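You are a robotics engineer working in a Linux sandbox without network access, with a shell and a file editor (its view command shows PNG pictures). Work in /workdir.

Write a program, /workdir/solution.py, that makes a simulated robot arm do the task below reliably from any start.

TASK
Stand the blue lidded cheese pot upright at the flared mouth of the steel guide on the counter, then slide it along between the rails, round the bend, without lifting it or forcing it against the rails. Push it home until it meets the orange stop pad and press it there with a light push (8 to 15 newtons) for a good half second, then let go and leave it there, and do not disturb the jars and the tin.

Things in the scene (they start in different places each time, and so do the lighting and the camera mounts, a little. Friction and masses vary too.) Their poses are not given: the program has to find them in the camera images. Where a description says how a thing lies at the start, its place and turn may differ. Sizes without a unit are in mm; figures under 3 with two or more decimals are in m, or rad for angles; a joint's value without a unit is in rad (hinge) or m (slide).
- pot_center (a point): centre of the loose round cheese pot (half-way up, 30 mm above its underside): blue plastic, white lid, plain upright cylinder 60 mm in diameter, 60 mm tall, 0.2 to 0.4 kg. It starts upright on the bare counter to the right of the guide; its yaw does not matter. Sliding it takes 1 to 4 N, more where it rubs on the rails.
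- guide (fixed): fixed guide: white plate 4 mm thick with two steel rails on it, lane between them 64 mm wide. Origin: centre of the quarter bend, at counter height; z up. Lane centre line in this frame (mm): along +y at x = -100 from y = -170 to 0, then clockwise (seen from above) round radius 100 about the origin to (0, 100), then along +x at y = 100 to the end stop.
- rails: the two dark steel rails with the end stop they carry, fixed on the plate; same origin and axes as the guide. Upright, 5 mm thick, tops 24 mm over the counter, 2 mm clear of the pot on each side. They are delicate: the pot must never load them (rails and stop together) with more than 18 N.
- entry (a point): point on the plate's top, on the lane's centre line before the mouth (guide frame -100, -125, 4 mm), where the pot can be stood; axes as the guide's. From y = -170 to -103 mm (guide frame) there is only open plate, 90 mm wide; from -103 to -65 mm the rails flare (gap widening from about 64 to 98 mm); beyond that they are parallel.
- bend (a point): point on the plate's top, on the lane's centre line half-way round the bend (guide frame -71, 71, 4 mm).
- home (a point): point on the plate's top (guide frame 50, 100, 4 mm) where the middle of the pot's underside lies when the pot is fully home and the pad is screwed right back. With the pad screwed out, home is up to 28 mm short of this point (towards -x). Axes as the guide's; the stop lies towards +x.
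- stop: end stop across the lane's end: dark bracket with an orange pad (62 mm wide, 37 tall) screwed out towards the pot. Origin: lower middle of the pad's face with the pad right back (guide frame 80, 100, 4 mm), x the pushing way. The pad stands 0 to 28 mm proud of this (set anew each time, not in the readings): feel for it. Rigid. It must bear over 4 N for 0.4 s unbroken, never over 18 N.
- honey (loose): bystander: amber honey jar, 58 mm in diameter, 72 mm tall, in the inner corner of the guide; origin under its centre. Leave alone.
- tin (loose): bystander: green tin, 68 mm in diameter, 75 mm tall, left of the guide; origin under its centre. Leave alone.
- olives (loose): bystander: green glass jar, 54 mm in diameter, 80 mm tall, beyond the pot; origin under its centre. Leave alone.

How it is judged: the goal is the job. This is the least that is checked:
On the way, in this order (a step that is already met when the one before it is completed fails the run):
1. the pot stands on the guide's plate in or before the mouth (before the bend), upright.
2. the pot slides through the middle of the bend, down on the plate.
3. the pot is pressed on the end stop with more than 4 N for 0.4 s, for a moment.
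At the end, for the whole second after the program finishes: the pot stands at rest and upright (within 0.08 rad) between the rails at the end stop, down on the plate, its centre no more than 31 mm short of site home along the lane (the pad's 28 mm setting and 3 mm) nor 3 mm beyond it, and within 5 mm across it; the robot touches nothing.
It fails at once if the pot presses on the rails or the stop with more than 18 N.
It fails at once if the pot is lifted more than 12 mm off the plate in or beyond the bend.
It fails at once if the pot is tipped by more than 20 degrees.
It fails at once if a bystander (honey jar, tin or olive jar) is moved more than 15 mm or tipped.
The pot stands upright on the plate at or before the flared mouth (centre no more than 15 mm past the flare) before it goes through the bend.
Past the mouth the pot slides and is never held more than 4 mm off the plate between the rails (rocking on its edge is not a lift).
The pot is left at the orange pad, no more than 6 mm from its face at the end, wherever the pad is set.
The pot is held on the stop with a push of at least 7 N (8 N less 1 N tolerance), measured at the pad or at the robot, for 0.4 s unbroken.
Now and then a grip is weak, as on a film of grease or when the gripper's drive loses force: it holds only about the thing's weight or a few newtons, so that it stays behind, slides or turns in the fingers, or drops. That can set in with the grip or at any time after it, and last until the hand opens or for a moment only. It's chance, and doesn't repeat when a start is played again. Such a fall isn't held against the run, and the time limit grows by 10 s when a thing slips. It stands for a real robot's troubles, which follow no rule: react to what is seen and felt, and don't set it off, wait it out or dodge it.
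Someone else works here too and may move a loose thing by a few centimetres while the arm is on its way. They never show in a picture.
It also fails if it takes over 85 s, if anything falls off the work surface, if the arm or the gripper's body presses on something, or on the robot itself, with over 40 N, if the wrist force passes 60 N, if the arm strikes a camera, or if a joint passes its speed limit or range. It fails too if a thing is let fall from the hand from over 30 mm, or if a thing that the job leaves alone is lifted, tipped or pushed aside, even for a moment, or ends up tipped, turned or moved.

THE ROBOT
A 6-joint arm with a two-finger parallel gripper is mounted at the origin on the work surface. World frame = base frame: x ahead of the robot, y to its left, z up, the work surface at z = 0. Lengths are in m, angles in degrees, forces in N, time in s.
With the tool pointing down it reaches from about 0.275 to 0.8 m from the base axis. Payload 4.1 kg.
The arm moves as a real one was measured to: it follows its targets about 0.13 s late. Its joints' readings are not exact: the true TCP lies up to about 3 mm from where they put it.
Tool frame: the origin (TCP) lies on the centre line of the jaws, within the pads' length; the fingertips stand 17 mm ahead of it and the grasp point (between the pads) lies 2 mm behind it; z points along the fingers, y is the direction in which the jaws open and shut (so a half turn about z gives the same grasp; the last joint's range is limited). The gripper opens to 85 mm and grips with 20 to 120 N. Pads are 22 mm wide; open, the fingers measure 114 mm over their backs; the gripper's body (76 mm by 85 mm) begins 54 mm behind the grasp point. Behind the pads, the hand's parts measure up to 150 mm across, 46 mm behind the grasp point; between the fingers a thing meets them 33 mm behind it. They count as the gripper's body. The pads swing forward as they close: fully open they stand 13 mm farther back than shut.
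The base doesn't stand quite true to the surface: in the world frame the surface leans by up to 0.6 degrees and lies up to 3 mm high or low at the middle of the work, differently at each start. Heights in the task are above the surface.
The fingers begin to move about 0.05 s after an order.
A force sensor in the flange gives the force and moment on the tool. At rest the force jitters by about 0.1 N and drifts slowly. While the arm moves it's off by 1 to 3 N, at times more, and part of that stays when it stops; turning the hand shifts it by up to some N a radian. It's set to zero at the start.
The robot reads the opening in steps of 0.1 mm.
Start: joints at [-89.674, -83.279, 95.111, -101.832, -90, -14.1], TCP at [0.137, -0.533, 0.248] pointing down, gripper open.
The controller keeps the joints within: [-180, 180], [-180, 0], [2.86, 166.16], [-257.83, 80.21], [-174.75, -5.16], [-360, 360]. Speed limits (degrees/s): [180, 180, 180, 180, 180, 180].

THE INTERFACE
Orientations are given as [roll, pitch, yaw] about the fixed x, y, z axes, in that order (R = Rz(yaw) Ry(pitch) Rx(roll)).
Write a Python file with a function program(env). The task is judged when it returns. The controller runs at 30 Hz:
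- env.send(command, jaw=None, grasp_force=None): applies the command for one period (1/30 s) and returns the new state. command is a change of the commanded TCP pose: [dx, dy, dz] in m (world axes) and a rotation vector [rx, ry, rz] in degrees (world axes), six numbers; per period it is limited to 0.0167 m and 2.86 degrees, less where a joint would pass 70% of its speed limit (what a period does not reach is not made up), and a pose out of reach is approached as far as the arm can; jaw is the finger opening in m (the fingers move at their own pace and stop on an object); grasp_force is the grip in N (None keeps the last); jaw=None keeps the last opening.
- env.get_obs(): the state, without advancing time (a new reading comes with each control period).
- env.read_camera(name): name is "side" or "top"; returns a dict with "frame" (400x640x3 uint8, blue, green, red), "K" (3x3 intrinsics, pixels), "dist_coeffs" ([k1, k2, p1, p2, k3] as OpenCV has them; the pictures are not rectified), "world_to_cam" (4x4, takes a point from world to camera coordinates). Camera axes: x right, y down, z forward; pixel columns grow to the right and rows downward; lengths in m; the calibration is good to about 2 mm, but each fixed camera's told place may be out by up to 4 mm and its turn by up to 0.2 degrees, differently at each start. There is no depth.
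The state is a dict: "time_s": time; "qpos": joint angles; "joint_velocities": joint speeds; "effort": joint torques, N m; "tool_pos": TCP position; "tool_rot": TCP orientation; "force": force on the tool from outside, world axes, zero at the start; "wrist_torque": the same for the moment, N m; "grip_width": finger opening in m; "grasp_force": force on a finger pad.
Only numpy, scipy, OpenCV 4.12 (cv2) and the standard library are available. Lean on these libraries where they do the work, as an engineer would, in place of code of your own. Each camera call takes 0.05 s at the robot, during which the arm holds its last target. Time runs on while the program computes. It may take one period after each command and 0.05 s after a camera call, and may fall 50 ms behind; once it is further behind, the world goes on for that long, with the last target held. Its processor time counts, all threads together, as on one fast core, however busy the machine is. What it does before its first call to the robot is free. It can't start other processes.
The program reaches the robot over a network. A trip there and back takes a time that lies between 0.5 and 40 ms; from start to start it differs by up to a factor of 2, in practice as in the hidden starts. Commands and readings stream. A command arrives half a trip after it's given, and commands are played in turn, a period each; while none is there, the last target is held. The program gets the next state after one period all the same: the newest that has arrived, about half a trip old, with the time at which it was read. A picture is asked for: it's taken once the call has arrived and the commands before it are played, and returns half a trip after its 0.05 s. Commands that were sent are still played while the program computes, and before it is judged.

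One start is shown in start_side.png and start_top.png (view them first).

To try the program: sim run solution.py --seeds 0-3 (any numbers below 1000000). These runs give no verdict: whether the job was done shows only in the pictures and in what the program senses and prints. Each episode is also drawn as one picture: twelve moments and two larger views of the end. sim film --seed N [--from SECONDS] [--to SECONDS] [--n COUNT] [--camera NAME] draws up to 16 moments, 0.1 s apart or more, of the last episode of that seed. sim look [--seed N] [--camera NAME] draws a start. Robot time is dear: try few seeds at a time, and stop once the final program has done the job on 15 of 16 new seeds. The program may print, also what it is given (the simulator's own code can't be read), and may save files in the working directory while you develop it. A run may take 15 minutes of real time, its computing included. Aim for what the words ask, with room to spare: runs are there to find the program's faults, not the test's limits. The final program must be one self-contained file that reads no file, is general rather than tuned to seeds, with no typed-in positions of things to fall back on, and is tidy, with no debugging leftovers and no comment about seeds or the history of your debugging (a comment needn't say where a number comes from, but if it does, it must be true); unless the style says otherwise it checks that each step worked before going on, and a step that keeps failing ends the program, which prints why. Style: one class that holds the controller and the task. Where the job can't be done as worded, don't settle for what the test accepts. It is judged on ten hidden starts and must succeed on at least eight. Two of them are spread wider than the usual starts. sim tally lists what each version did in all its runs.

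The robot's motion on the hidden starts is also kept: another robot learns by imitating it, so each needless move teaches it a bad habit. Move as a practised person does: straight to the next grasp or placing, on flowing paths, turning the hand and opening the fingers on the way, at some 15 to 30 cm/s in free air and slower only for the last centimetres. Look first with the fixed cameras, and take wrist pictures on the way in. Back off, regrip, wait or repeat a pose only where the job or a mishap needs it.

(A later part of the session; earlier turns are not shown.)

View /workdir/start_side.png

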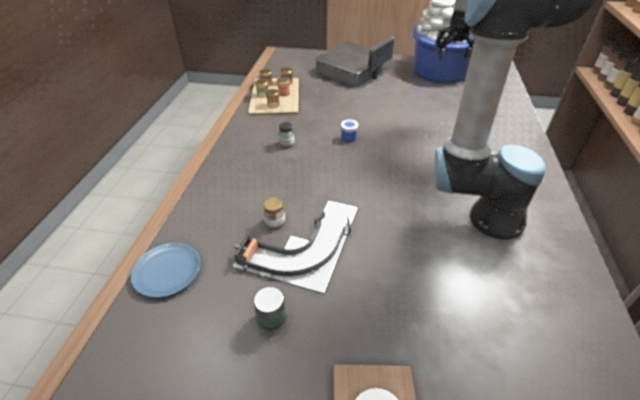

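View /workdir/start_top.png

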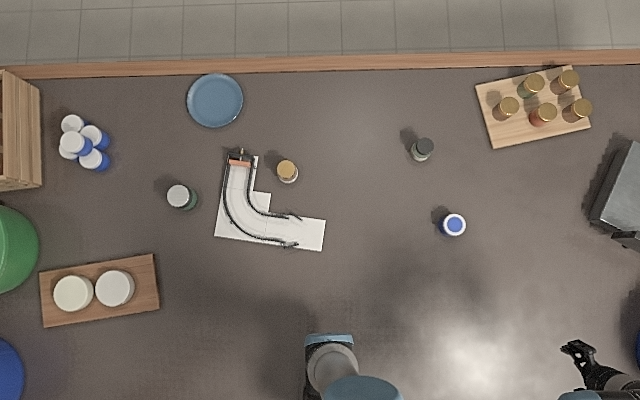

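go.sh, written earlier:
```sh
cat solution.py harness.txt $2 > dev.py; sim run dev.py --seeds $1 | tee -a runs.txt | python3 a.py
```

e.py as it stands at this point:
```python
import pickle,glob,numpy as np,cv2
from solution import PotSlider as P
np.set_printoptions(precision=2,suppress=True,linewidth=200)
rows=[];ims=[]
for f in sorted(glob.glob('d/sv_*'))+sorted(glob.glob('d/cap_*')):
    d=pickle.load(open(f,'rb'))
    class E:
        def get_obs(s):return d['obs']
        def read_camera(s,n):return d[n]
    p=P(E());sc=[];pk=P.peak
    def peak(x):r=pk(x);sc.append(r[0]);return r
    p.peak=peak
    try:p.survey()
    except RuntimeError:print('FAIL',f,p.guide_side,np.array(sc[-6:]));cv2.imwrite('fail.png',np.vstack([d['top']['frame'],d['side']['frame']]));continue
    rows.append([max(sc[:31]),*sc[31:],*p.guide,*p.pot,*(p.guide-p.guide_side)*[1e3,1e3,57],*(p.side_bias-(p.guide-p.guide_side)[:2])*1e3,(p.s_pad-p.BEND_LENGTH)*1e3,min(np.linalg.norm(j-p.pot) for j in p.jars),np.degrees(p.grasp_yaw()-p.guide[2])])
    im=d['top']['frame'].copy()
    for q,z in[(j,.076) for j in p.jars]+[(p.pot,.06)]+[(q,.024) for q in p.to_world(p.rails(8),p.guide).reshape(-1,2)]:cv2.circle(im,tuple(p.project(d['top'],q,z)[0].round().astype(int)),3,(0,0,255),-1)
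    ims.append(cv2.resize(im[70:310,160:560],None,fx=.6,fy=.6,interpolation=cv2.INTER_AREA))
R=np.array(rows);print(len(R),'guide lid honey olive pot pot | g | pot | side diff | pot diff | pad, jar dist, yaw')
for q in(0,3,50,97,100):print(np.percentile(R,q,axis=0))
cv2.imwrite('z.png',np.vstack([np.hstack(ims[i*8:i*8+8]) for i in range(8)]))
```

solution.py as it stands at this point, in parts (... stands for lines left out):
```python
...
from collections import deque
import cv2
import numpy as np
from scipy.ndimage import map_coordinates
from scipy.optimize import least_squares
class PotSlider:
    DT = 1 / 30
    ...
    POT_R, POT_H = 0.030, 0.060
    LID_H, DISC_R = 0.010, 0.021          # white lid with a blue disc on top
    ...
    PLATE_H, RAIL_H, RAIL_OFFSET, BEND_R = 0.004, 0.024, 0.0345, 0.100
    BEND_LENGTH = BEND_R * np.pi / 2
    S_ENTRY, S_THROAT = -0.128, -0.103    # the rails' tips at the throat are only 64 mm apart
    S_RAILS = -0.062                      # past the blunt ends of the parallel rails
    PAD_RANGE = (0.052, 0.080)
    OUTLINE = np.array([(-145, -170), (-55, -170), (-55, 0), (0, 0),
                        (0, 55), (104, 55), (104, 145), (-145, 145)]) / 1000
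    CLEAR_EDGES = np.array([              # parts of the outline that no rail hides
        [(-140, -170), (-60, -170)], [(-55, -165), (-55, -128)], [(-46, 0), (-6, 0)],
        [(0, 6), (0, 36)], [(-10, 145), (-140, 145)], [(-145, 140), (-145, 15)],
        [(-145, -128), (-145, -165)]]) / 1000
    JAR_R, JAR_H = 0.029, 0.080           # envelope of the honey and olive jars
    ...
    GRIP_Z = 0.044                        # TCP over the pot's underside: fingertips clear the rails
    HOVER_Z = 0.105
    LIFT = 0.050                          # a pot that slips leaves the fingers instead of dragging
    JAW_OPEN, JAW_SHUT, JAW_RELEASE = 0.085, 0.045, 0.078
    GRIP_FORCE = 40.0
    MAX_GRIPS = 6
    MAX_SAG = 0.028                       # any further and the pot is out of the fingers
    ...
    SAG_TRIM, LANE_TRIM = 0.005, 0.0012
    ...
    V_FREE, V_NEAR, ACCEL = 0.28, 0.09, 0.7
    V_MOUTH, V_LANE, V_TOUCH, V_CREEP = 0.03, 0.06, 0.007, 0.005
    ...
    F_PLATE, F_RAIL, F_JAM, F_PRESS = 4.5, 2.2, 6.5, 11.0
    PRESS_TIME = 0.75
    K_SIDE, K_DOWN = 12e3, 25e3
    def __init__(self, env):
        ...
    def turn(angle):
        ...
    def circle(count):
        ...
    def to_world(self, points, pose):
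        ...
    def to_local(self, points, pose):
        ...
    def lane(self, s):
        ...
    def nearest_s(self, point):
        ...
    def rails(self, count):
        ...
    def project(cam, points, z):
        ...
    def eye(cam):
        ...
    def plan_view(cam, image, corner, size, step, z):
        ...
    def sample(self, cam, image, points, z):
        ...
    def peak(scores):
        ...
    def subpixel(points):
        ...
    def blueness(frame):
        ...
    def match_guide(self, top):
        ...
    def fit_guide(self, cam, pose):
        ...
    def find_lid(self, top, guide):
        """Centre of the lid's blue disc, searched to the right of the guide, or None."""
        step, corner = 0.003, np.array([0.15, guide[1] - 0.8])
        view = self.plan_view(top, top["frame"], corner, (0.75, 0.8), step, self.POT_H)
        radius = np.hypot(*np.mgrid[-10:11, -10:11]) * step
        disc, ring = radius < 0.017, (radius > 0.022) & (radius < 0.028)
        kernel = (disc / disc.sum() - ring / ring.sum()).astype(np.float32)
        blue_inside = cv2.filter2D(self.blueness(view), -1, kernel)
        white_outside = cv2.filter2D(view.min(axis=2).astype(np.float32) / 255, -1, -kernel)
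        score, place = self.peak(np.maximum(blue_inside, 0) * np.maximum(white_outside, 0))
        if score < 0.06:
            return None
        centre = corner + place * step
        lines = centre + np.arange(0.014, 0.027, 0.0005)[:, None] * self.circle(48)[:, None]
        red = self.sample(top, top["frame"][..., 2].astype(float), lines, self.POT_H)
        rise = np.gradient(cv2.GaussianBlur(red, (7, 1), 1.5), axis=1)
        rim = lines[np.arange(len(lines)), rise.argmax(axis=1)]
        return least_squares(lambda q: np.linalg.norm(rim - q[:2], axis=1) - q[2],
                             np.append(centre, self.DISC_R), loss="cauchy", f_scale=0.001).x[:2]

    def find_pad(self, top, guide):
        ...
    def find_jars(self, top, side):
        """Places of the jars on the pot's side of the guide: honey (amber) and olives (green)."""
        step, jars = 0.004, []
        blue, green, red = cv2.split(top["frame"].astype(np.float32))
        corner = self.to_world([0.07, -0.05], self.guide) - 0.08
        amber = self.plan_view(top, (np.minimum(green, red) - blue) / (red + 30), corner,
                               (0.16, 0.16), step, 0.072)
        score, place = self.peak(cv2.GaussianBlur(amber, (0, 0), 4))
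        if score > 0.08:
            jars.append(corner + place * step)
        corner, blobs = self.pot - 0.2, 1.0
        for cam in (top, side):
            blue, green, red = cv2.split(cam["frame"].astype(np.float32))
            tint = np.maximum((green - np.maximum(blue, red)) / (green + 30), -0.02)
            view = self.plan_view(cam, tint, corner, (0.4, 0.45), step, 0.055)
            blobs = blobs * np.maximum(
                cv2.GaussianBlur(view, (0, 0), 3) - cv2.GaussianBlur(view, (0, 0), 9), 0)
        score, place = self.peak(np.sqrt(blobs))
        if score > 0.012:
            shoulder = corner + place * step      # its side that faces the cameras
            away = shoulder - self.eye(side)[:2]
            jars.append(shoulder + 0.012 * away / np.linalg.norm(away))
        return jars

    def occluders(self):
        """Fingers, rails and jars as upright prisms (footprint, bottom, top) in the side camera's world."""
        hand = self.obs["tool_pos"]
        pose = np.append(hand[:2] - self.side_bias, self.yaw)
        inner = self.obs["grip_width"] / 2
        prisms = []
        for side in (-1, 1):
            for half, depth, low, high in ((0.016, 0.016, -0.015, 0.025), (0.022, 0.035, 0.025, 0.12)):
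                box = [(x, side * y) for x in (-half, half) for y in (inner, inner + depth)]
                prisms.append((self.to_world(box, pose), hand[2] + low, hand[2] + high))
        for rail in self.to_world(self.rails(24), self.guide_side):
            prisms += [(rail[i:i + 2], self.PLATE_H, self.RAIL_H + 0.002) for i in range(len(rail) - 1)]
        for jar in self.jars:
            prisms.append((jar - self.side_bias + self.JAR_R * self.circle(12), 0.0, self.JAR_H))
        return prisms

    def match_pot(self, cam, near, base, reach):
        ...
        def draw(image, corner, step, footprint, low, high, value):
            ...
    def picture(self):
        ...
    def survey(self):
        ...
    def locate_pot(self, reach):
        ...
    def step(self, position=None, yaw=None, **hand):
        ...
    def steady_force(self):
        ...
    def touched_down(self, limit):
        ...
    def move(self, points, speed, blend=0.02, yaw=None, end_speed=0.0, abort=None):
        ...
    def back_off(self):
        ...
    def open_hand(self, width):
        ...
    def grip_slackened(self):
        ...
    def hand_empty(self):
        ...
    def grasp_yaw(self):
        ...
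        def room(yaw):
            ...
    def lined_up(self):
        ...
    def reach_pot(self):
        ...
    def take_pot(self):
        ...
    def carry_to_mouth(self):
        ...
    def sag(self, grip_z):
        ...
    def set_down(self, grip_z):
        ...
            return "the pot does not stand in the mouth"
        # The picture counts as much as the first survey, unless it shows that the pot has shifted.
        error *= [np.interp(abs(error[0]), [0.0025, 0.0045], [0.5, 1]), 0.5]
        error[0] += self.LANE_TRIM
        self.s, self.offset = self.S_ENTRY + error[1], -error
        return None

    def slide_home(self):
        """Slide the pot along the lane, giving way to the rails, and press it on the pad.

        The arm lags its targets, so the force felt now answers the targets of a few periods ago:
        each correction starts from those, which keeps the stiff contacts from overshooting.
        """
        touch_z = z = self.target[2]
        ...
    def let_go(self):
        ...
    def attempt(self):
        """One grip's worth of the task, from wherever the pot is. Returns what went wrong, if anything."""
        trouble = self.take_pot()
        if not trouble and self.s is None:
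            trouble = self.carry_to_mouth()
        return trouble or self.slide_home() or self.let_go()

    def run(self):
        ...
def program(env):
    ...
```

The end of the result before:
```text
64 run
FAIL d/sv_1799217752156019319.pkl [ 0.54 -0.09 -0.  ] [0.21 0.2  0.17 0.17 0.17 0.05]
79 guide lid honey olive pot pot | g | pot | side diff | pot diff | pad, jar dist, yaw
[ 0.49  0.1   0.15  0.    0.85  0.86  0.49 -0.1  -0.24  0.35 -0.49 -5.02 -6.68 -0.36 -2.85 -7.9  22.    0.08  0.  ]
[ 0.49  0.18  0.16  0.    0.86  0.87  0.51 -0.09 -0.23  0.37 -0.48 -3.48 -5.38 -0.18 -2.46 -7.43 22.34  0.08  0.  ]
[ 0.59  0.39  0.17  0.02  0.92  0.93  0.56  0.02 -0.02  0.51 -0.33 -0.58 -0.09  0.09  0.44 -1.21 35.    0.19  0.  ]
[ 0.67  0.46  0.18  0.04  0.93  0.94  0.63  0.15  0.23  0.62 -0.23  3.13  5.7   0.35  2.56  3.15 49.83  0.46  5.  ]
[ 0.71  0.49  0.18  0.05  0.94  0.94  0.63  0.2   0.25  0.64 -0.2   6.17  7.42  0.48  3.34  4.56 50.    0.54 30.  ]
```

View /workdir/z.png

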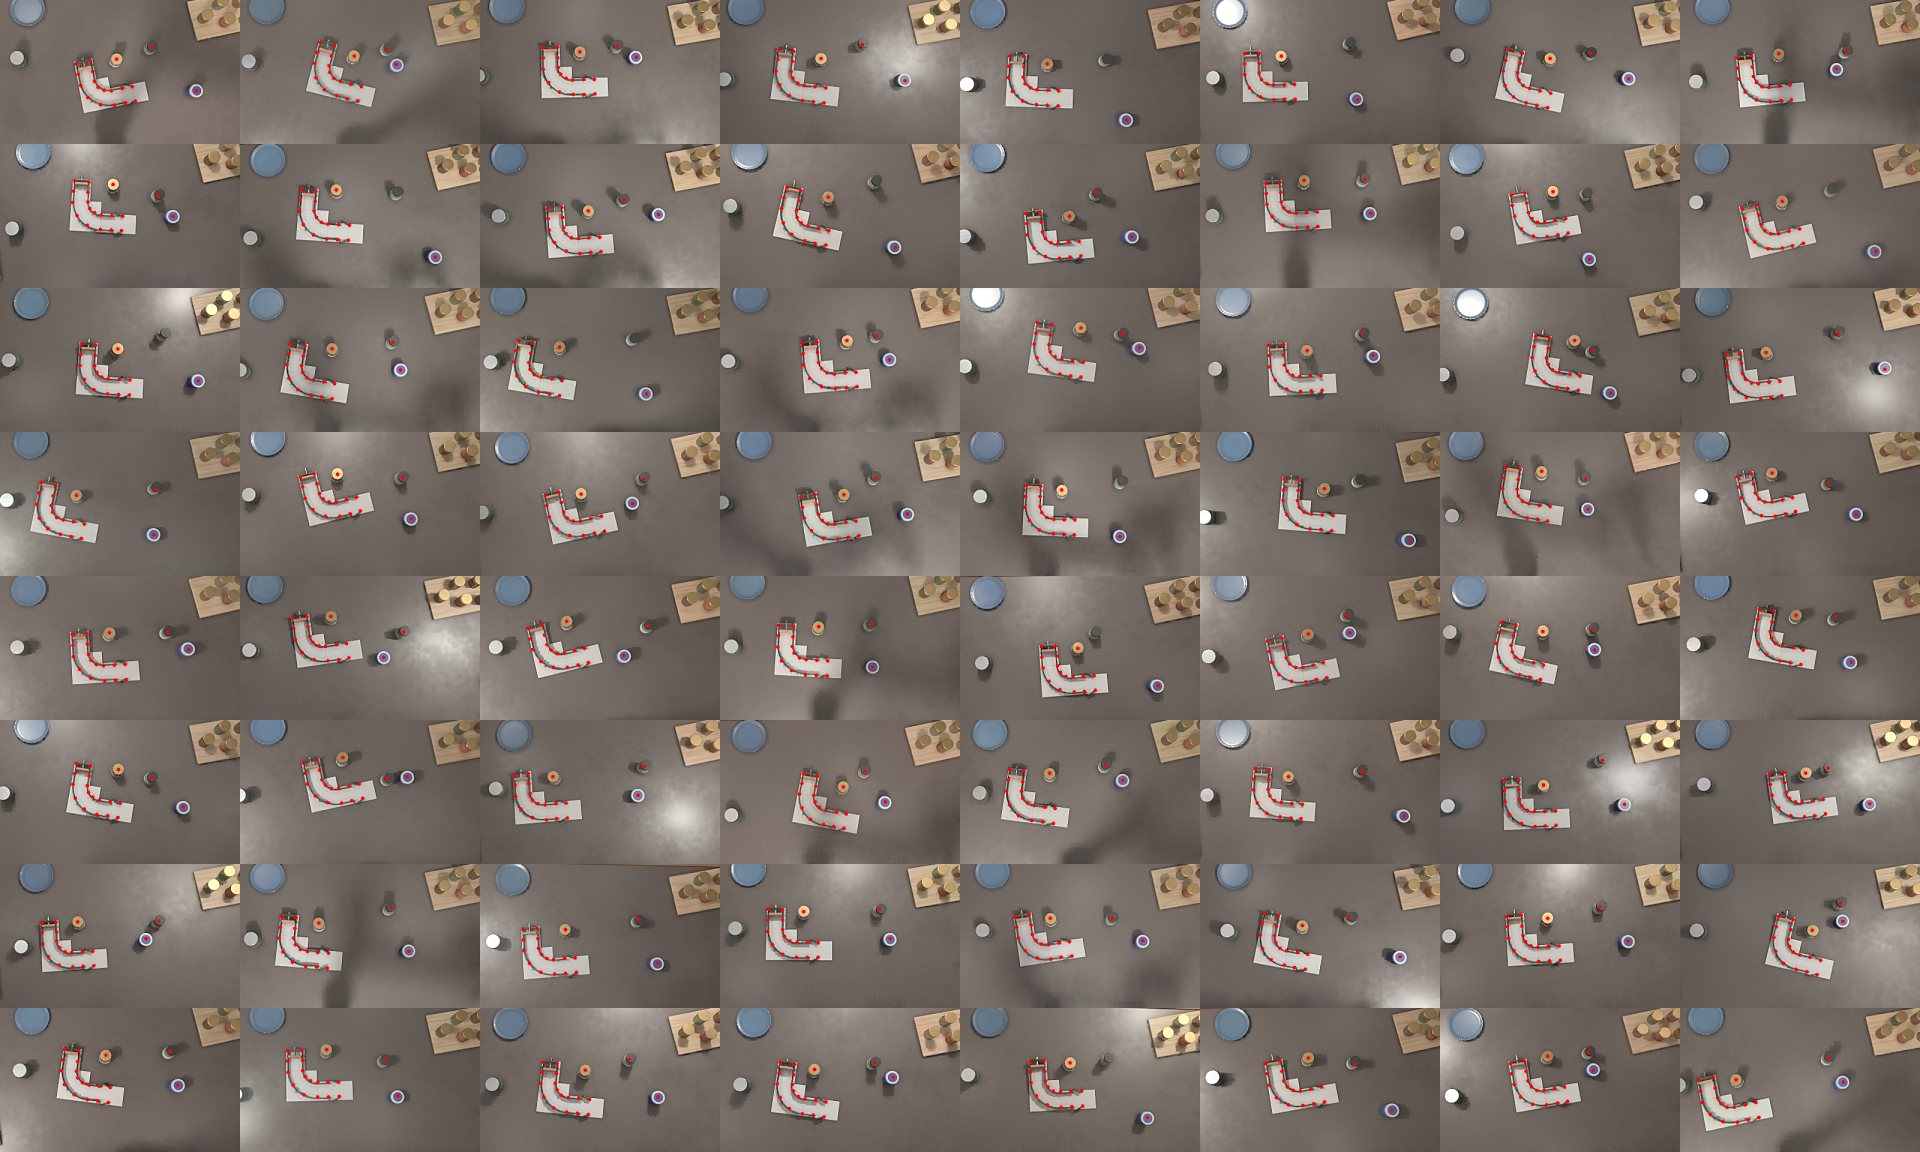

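```bash
cd /workdir; python3 -c "
import cv2,pickle
d=pickle.load(open('d/sv_1799217752156019319.pkl','rb'));cv2.imwrite('z.png',cv2.resize(d['top']['frame'][90:330,260:620],None,fx=4,fy=4,interpolation=cv2.INTER_CUBIC))"
```

View /workdir/z.png

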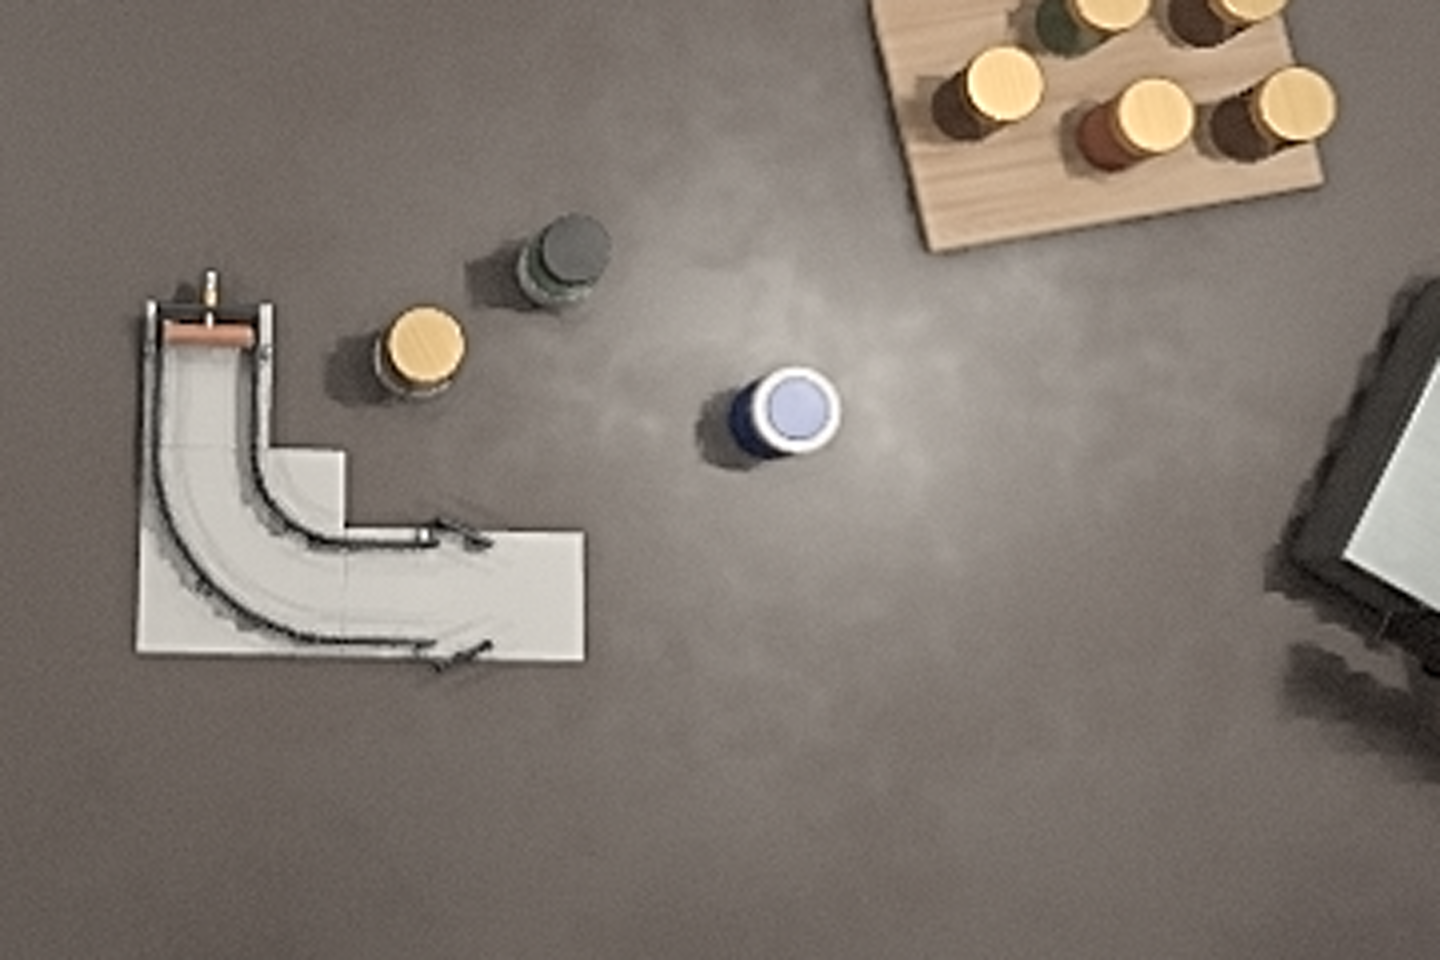

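```bash
cd /workdir; cat > ed.py <<'E'
s=open('solution.py').read()
def rep(a,b):
    global s
    assert s.count(a)==1,a
    s=s.replace(a,b)
def between(a,b,new):
    global s
    i=s.index(a);j=s.index(b,i);s=s[:i]+new+s[j:]
def save():open('solution.py','w').write(s)
E
python3 - <<'E'
from ed import *
between("        disc, ring = radius < 0.017","        centre = corner + place * step","""        disc, ring = ((mask / mask.sum()).astype(np.float32)
                      for mask in (radius < 0.017, (radius > 0.0235) & (radius < 0.028)))
        white = view.min(axis=2).astype(np.float32)
        inside, outside = (cv2.filter2D(white, -1, mask) for mask in (disc, ring))
        variance = cv2.filter2D(white ** 2, -1, disc + ring) - inside ** 2 - outside ** 2
        contrast = (outside - inside) / np.sqrt(np.maximum(variance, 0) + 100)
        tint = np.clip(cv2.filter2D(self.blueness(view), -1, disc - ring) / 0.15, 0, 1)
        score, place = self.peak(contrast * tint)
        if score < 1.2:
            return None
""")
between("        corner, blobs = self.pot - 0.2","    def occluders","""        ends = np.array([self.pot, self.to_world(self.lane(self.S_ENTRY)[0], self.guide)])
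        corner, size, blobs = ends.min(axis=0) - 0.16, np.ptp(ends, axis=0) + 0.32, 1.0
        for cam in (top, side):
            blue, green, red = cv2.split(cam["frame"].astype(np.float32))
            tint = np.maximum((green - np.maximum(blue, red)) / (green + 30), -0.02)
            view = self.plan_view(cam, tint, corner, size, step, 0.055)
            blobs = blobs * np.maximum(
                cv2.GaussianBlur(view, (0, 0), 3) - cv2.GaussianBlur(view, (0, 0), 9), 0)
        peaks = (blobs == cv2.dilate(blobs, np.ones((21, 21)))) & (np.sqrt(blobs) > 0.013)
        for cell in np.argwhere(peaks):
            shoulder = corner + cell[::-1] * step     # the jar's side that faces the cameras
            away = shoulder - self.eye(side)[:2]
            jars.append(shoulder + 0.012 * away / np.linalg.norm(away))
        return jars

""")
save()
E
sed -i 's/rows.append(\[max(sc\[:31\]),\*sc\[31:\],/rows.append([max(sc[:31]),*sc[31:],second[0],len(p.jars),/; s/def peak(x):r=pk(x);/second=[0]\n    def peak(x):\n        r=pk(x)\n        if len(sc)==31:y=x.copy();cv2.circle(y,tuple(r[1].astype(int).tolist()),12,0,-1);second[0]=y.max()\n        /' e.py; python3 e.py
cat > inj.txt <<'E'
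import os,random
_st={'mode':None,'on':False,'done':False}
def INJECT(p,name,c,k):
    if _st['mode'] is None:
        _st['mode']=int(time.time_ns()//1000)%4;print('mode',_st['mode'])
    m=_st['mode']
    if name=='slide_home' and not _st['done'] and not _st['on']:
        if p.s>[-.08,.06,.13,p.s_pad-.004][m]:_st['on']=True;_st['t']=p.obs['time_s']
    if _st['on']:
        if name!='slide_home':_st['on']=False;_st['done']=True;del p.grip_slackened
        else:
            k=dict(jaw=.0625)
            p.grip_slackened=lambda:p.obs['time_s']-_st['t']>[.3,.45,.5,9][m]
    return c,k
E
sh go.sh 16-23 inj.txt
```

```text
80 guide lid honey olive pot pot | g | pot | side diff | pot diff | pad, jar dist, yaw
[ 0.49  2.92  0.15  0.85  0.86  0.07  1.    0.49 -0.1  -0.24  0.35 -0.49 -5.02 -6.68 -0.36 -2.89 -7.89 22.    0.08  0.  ]
[ 0.49  4.98  0.16  0.86  0.87  0.11  1.    0.51 -0.09 -0.23  0.37 -0.48 -3.47 -5.36 -0.18 -2.39 -7.35 22.37  0.08  0.  ]
[ 0.59  7.75  0.17  0.92  0.93  0.62  2.    0.56  0.02 -0.01  0.51 -0.34 -0.62  0.02  0.09  0.39 -1.17 35.    0.2   0.  ]
[ 0.67 10.48  0.18  0.93  0.94  1.16  2.    0.63  0.15  0.23  0.62 -0.23  3.12  6.73  0.35  2.58  3.32 49.82  0.46  3.15]
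[ 0.71 10.92  0.18  0.94  0.94  1.35  2.    0.63  0.2   0.25  0.64 -0.2   6.17  8.54  0.48  3.44  6.37 50.    0.56 35.  ]
seed 16: ran (20.75 s, 0.09 s of it while the program computed)
  peaks : {'wrist_N': 11.85, 'joint_speed': 0.18}; upsets: ['pot was moved 20 mm at 1.3 s']
    mode 0
    8.8 s: the pot slipped in the fingers; taking a new grip.
    16.0 s: the pot slipped in the fingers; taking a new grip.
    Done: the pot stands at the stop.
    LOG 7929921427
     reach_p@0.2 take_po@2.8 take_po@3.6 carry_t@4.0 set_dow@5.6 slide_h@6.7 open_ha@8.8 take_po@9.1 take_po@9.3 slide_h@9.7 open_ha@16.0 take_po@16.4 take_po@16.5 slide_h@16.9 let_go@18.5 open_ha@18.6 let_go@18.8
     looks survey[ 0.2 -1.3] locate[20.1 -2.1] locate[-0.5  5.9] locate[0.3 0.2] locate[-0.4  5.8] sag[-0.3 -7.9] set_do[ 0.7 -6.6] locate[  0.3 -11.5] locate[-0.6  4.6] locate[-1.1 -6.4] locate[-0.6  4.6] locate[-1.2 -7.5] locate[-1.3  4.1] locate[ 0.7 -7.5] locate[-1.3  4.0] locate[-1.4 -6.9] locate[-1.3  3.9]
     off [-1.8  3.2] -> [0.0 4.9] rub max -5.6 at s=94 n=6 drag med 1.7 max 3.6 fz [ 0.1  3.0  4.3  6.6 10.3] z 50.9->49.1
     contact-pad -1.7 push max 10.6 end 10.6 wrist max 11.8, rub end 0.4, press n 63 zero drift [0.9 1.0 3.0]
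seed 17: ran (21.91 s, 0.1 s of it while the program computed)
  peaks : {'wrist_N': 11.61, 'joint_speed': 0.2}
    mode 3
    16.8 s: the pot slipped in the fingers; taking a new grip.
    Done: the pot stands at the stop.
    LOG 7922458533
     reach_p@0.2 take_po@2.6 take_po@3.4 carry_t@3.8 set_dow@6.0 slide_h@7.2 open_ha@16.9 take_po@17.2 take_po@17.4 slide_h@17.8 let_go@19.6 open_ha@19.8 let_go@19.9
     looks survey[-0.8  4.6] locate[-0.2  1.2] locate[-0.8  6.3] sag[ 2.1 -4.7] set_do[ 1.6 -0.9] locate[-4.9 -8.9] locate[-1.0  3.6] locate[ 2.1 -9.2] locate[-1.0  3.5] locate[-1.8 -9.7] locate[-1.1  3.6]
     off [-2.0  0.4] -> [0.0 0.4] rub max -1.8 at s=-128 n=0 drag med 1.5 max 4.0 fz [ 1.1  3.1  5.5  7.0 10.4] z 50.5->49.2
     contact-pad 1.1 push max 10.8 end 10.7 wrist max 12.1, rub end 1.2, press n 34 zero drift [ 0.1 -1.1  3.7]
seed 18: ran (21.87 s, 0.1 s of it while the program computed)
  peaks : {'wrist_N': 12.66, 'joint_speed': 0.17}; upsets: ['pot was moved 35 mm at 1.4 s']
    mode 3
    16.4 s: the pot slipped in the fingers; taking a new grip.
    Done: the pot stands at the stop.
    LOG 7923879938
     reach_p@0.2 take_po@2.6 take_po@3.4 carry_t@3.8 set_dow@5.9 slide_h@7.2 open_ha@16.4 take_po@16.7 take_po@16.9 slide_h@17.4 let_go@19.6 open_ha@19.7 let_go@19.9
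     looks survey[-0.6  1.6] locate[30.4 16.6] locate[-0.4  6.1] locate[ 0.1 -0.3] locate[-0.4  6.1] sag[ 2.7 -7.6] set_do[ 2.5 -1.2] locate[-6.1 -5.5] locate[-1.2  3.8] locate[ 1.0 -6.8] locate[-1.2  3.7] locate[-0.9 -5.6] locate[-1.4  3.7]
     off [-2.7  0.3] -> [ 0.0 -0.2] rub max -3.3 at s=-128 n=2 drag med 2.2 max 4.4 fz [0.6 2.8 5.2 7.1 9.5] z 49.0->49.1
     contact-pad 2.2 push max 10.7 end 10.1 wrist max 12.6, rub end -1.2, press n 34 zero drift [-1.2  0.0  2.9]
seed 19: ran (20.61 s, 0.1 s of it while the program computed)
  peaks : {'wrist_N': 12.32, 'joint_speed': 0.18}
    mode 1
    11.8 s: the pot slipped in the fingers; taking a new grip.
    Done: the pot stands at the stop.
    LOG 7923890172
     reach_p@0.2 take_po@2.8 take_po@3.6 carry_t@4.0 set_dow@5.6 slide_h@7.0 open_ha@11.8 take_po@12.2 take_po@12.3 slide_h@12.8 let_go@18.4 open_ha@18.5 let_go@18.6
     looks survey[0.6 1.9] locate[-0.2  0.6] locate[-0.7  5.3] sag[ 2.2 -5.0] set_do[2.4 2.3] locate[-4.8 -3.8] locate[-0.6  3.5] locate[-0.9  0.1] locate[-0.6  3.5] locate[-3.9 -2.6] locate[-1.3  3.5]
     off [-2.1 -1.4] -> [ 0.0 -3.2] rub max 6.5 at s=80 n=7 drag med 2.6 max 4.9 fz [0.3 4.3 5.5 7.1 9.3] z 48.8->50.2
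     contact-pad 2.9 push max 10.8 end 10.8 wrist max 13.1, rub end -0.7, press n 36 zero drift [0.7 0.1 2.7]
seed 20: ran (22.11 s, 0.09 s of it while the program computed)
  peaks : {'wrist_N': 12.78, 'joint_speed': 0.17}; upsets: ['pot was moved 26 mm at 1.2 s']
    mode 1
    12.2 s: the pot slipped in the fingers; taking a new grip.
    Done: the pot stands at the stop.
    LOG 7944517855
     reach_p@0.2 take_po@2.7 take_po@3.5 carry_t@4.0 set_dow@5.7 slide_h@7.3 open_ha@12.2 reach_p@12.4 take_po@13.1 take_po@13.9 slide_h@14.3 let_go@19.9 open_ha@20.0 let_go@20.2
     looks survey[-1.0 -1.6] locate[-21.5  16.6] locate[-0.5  6.5] locate[ 0.3 -0.2] locate[-0.5  6.4] sag[  0.8 -11.2] set_do[ 1.9 -3.2] locate[-8.1 -8.8] locate[-0.2  4.4] locate[0.4 0.5] locate[-0.4  4.3] locate[-3.4 -5.2] locate[-0.9  4.2]
     off [-2.1  1.6] -> [-0.1  2.3] rub max -4.1 at s=153 n=9 drag med 1.5 max 3.8 fz [ 1.8  2.9  4.5  7.0 10.4] z 46.5->50.1
     contact-pad 1.4 push max 10.8 end 10.2 wrist max 12.5, rub end 0.2, press n 42 zero drift [ 0.8 -0.1  2.0]
seed 21: ran (22.16 s, 0.08 s of it while the program computed)
  peaks : {'wrist_N': 12.85, 'joint_speed': 0.19}
    mode 3
    16.5 s: the pot slipped in the fingers; taking a new grip.
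    Done: the pot stands at the stop.
    LOG 7947013827
     reach_p@0.2 take_po@2.7 take_po@3.5 carry_t@3.9 set_dow@5.5 slide_h@7.1 open_ha@16.5 take_po@16.8 take_po@17.1 slide_h@17.5 let_go@19.9 open_ha@20.0 let_go@20.2
     looks survey[-0.2  1.8] locate[0.3 0.4] locate[-0.8  6.1] sag[ 1.0 -3.9] set_do[-0.7  0.9] locate[-9.8 -0.3] locate[-1.2  4.4] locate[ 1.9 -2.7] locate[-1.2  4.4] locate[-1.4 -2.7] locate[-1.3  4.3]
     off [-0.8 -0.4] -> [ 0.0 -0.4] rub max 2.2 at s=-121 n=0 drag med 0.8 max 5.0 fz [ 1.2  2.4  3.4  6.0 10.0] z 48.2->49.2
     contact-pad 0.3 push max 10.5 end 10.4 wrist max 12.5, rub end 1.7, press n 32 zero drift [ 1.0 -0.4  4.1]
seed 22: ran (19.89 s, 0.09 s of it while the program computed)
  peaks : {'wrist_N': 11.8, 'joint_speed': 0.18}
    mode 0
    8.9 s: the pot slipped in the fingers; taking a new grip.
    Done: the pot stands at the stop.
    LOG 7945984832
     reach_p@0.2 take_po@2.7 take_po@3.5 carry_t@4.0 set_dow@5.3 slide_h@7.0 open_ha@8.9 take_po@9.2 take_po@9.4 slide_h@9.8 let_go@17.6 open_ha@17.7 let_go@17.9
     looks survey[0.9 0.9] locate[0.1 0.9] locate[-0.8  5.6] sag[ 2.4 -3.6] set_do[2.3 0.7] locate[ 2.2 -5.4] locate[-0.7  4.5] locate[-0.2 -5.2] locate[-0.7  4.4] locate[-2.5 -6.6] locate[-1.6  3.8]
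     off [-2.4 -0.3] -> [-0.6  0.8] rub max -3.3 at s=125 n=4 drag med 1.8 max 3.7 fz [1.0 3.0 4.2 6.1 9.2] z 47.9->48.3
     contact-pad 1.6 push max 10.8 end 10.8 wrist max 13.0, rub end 0.3, press n 34 zero drift [ 0.1 -0.5  3.6]
seed 23: ran (21.31 s, 0.09 s of it while the program computed)
  peaks : {'wrist_N': 11.93, 'joint_speed': 0.18}; upsets: ['pot was moved 27 mm at 1.1 s']
    mode 3
    16.2 s: the pot slipped in the fingers; taking a new grip.
    Done: the pot stands at the stop.
    LOG 7953543036
     reach_p@0.2 take_po@2.6 take_po@3.4 carry_t@3.9 set_dow@5.3 slide_h@6.8 open_ha@16.2 take_po@16.5 take_po@16.7 slide_h@17.2 let_go@19.1 open_ha@19.2 let_go@19.4
     looks survey[ 2.8 -2.0] locate[20.7 18.1] locate[-0.3  5.8] locate[-0.1  0.0] locate[-0.2  5.7] sag[ 0.2 -8.1] set_do[ 1.1 -5.4] locate[-9.7 -1.8] locate[-1.1  4.2] locate[-2.2 -3.2] locate[-1.1  4.1] locate[-5.0 -3.3] locate[-1.2  4.1]
     off [-2.2  2.5] -> [0.0 2.5] rub max -1.9 at s=75 n=0 drag med 1.4 max 3.8 fz [1.4 2.3 4.1 6.2 9.3] z 47.8->49.1
     contact-pad 0.8 push max 10.8 end 10.8 wrist max 12.8, rub end 1.3, press n 33 zero drift [0.5 0.5 4.7]
8 run
```

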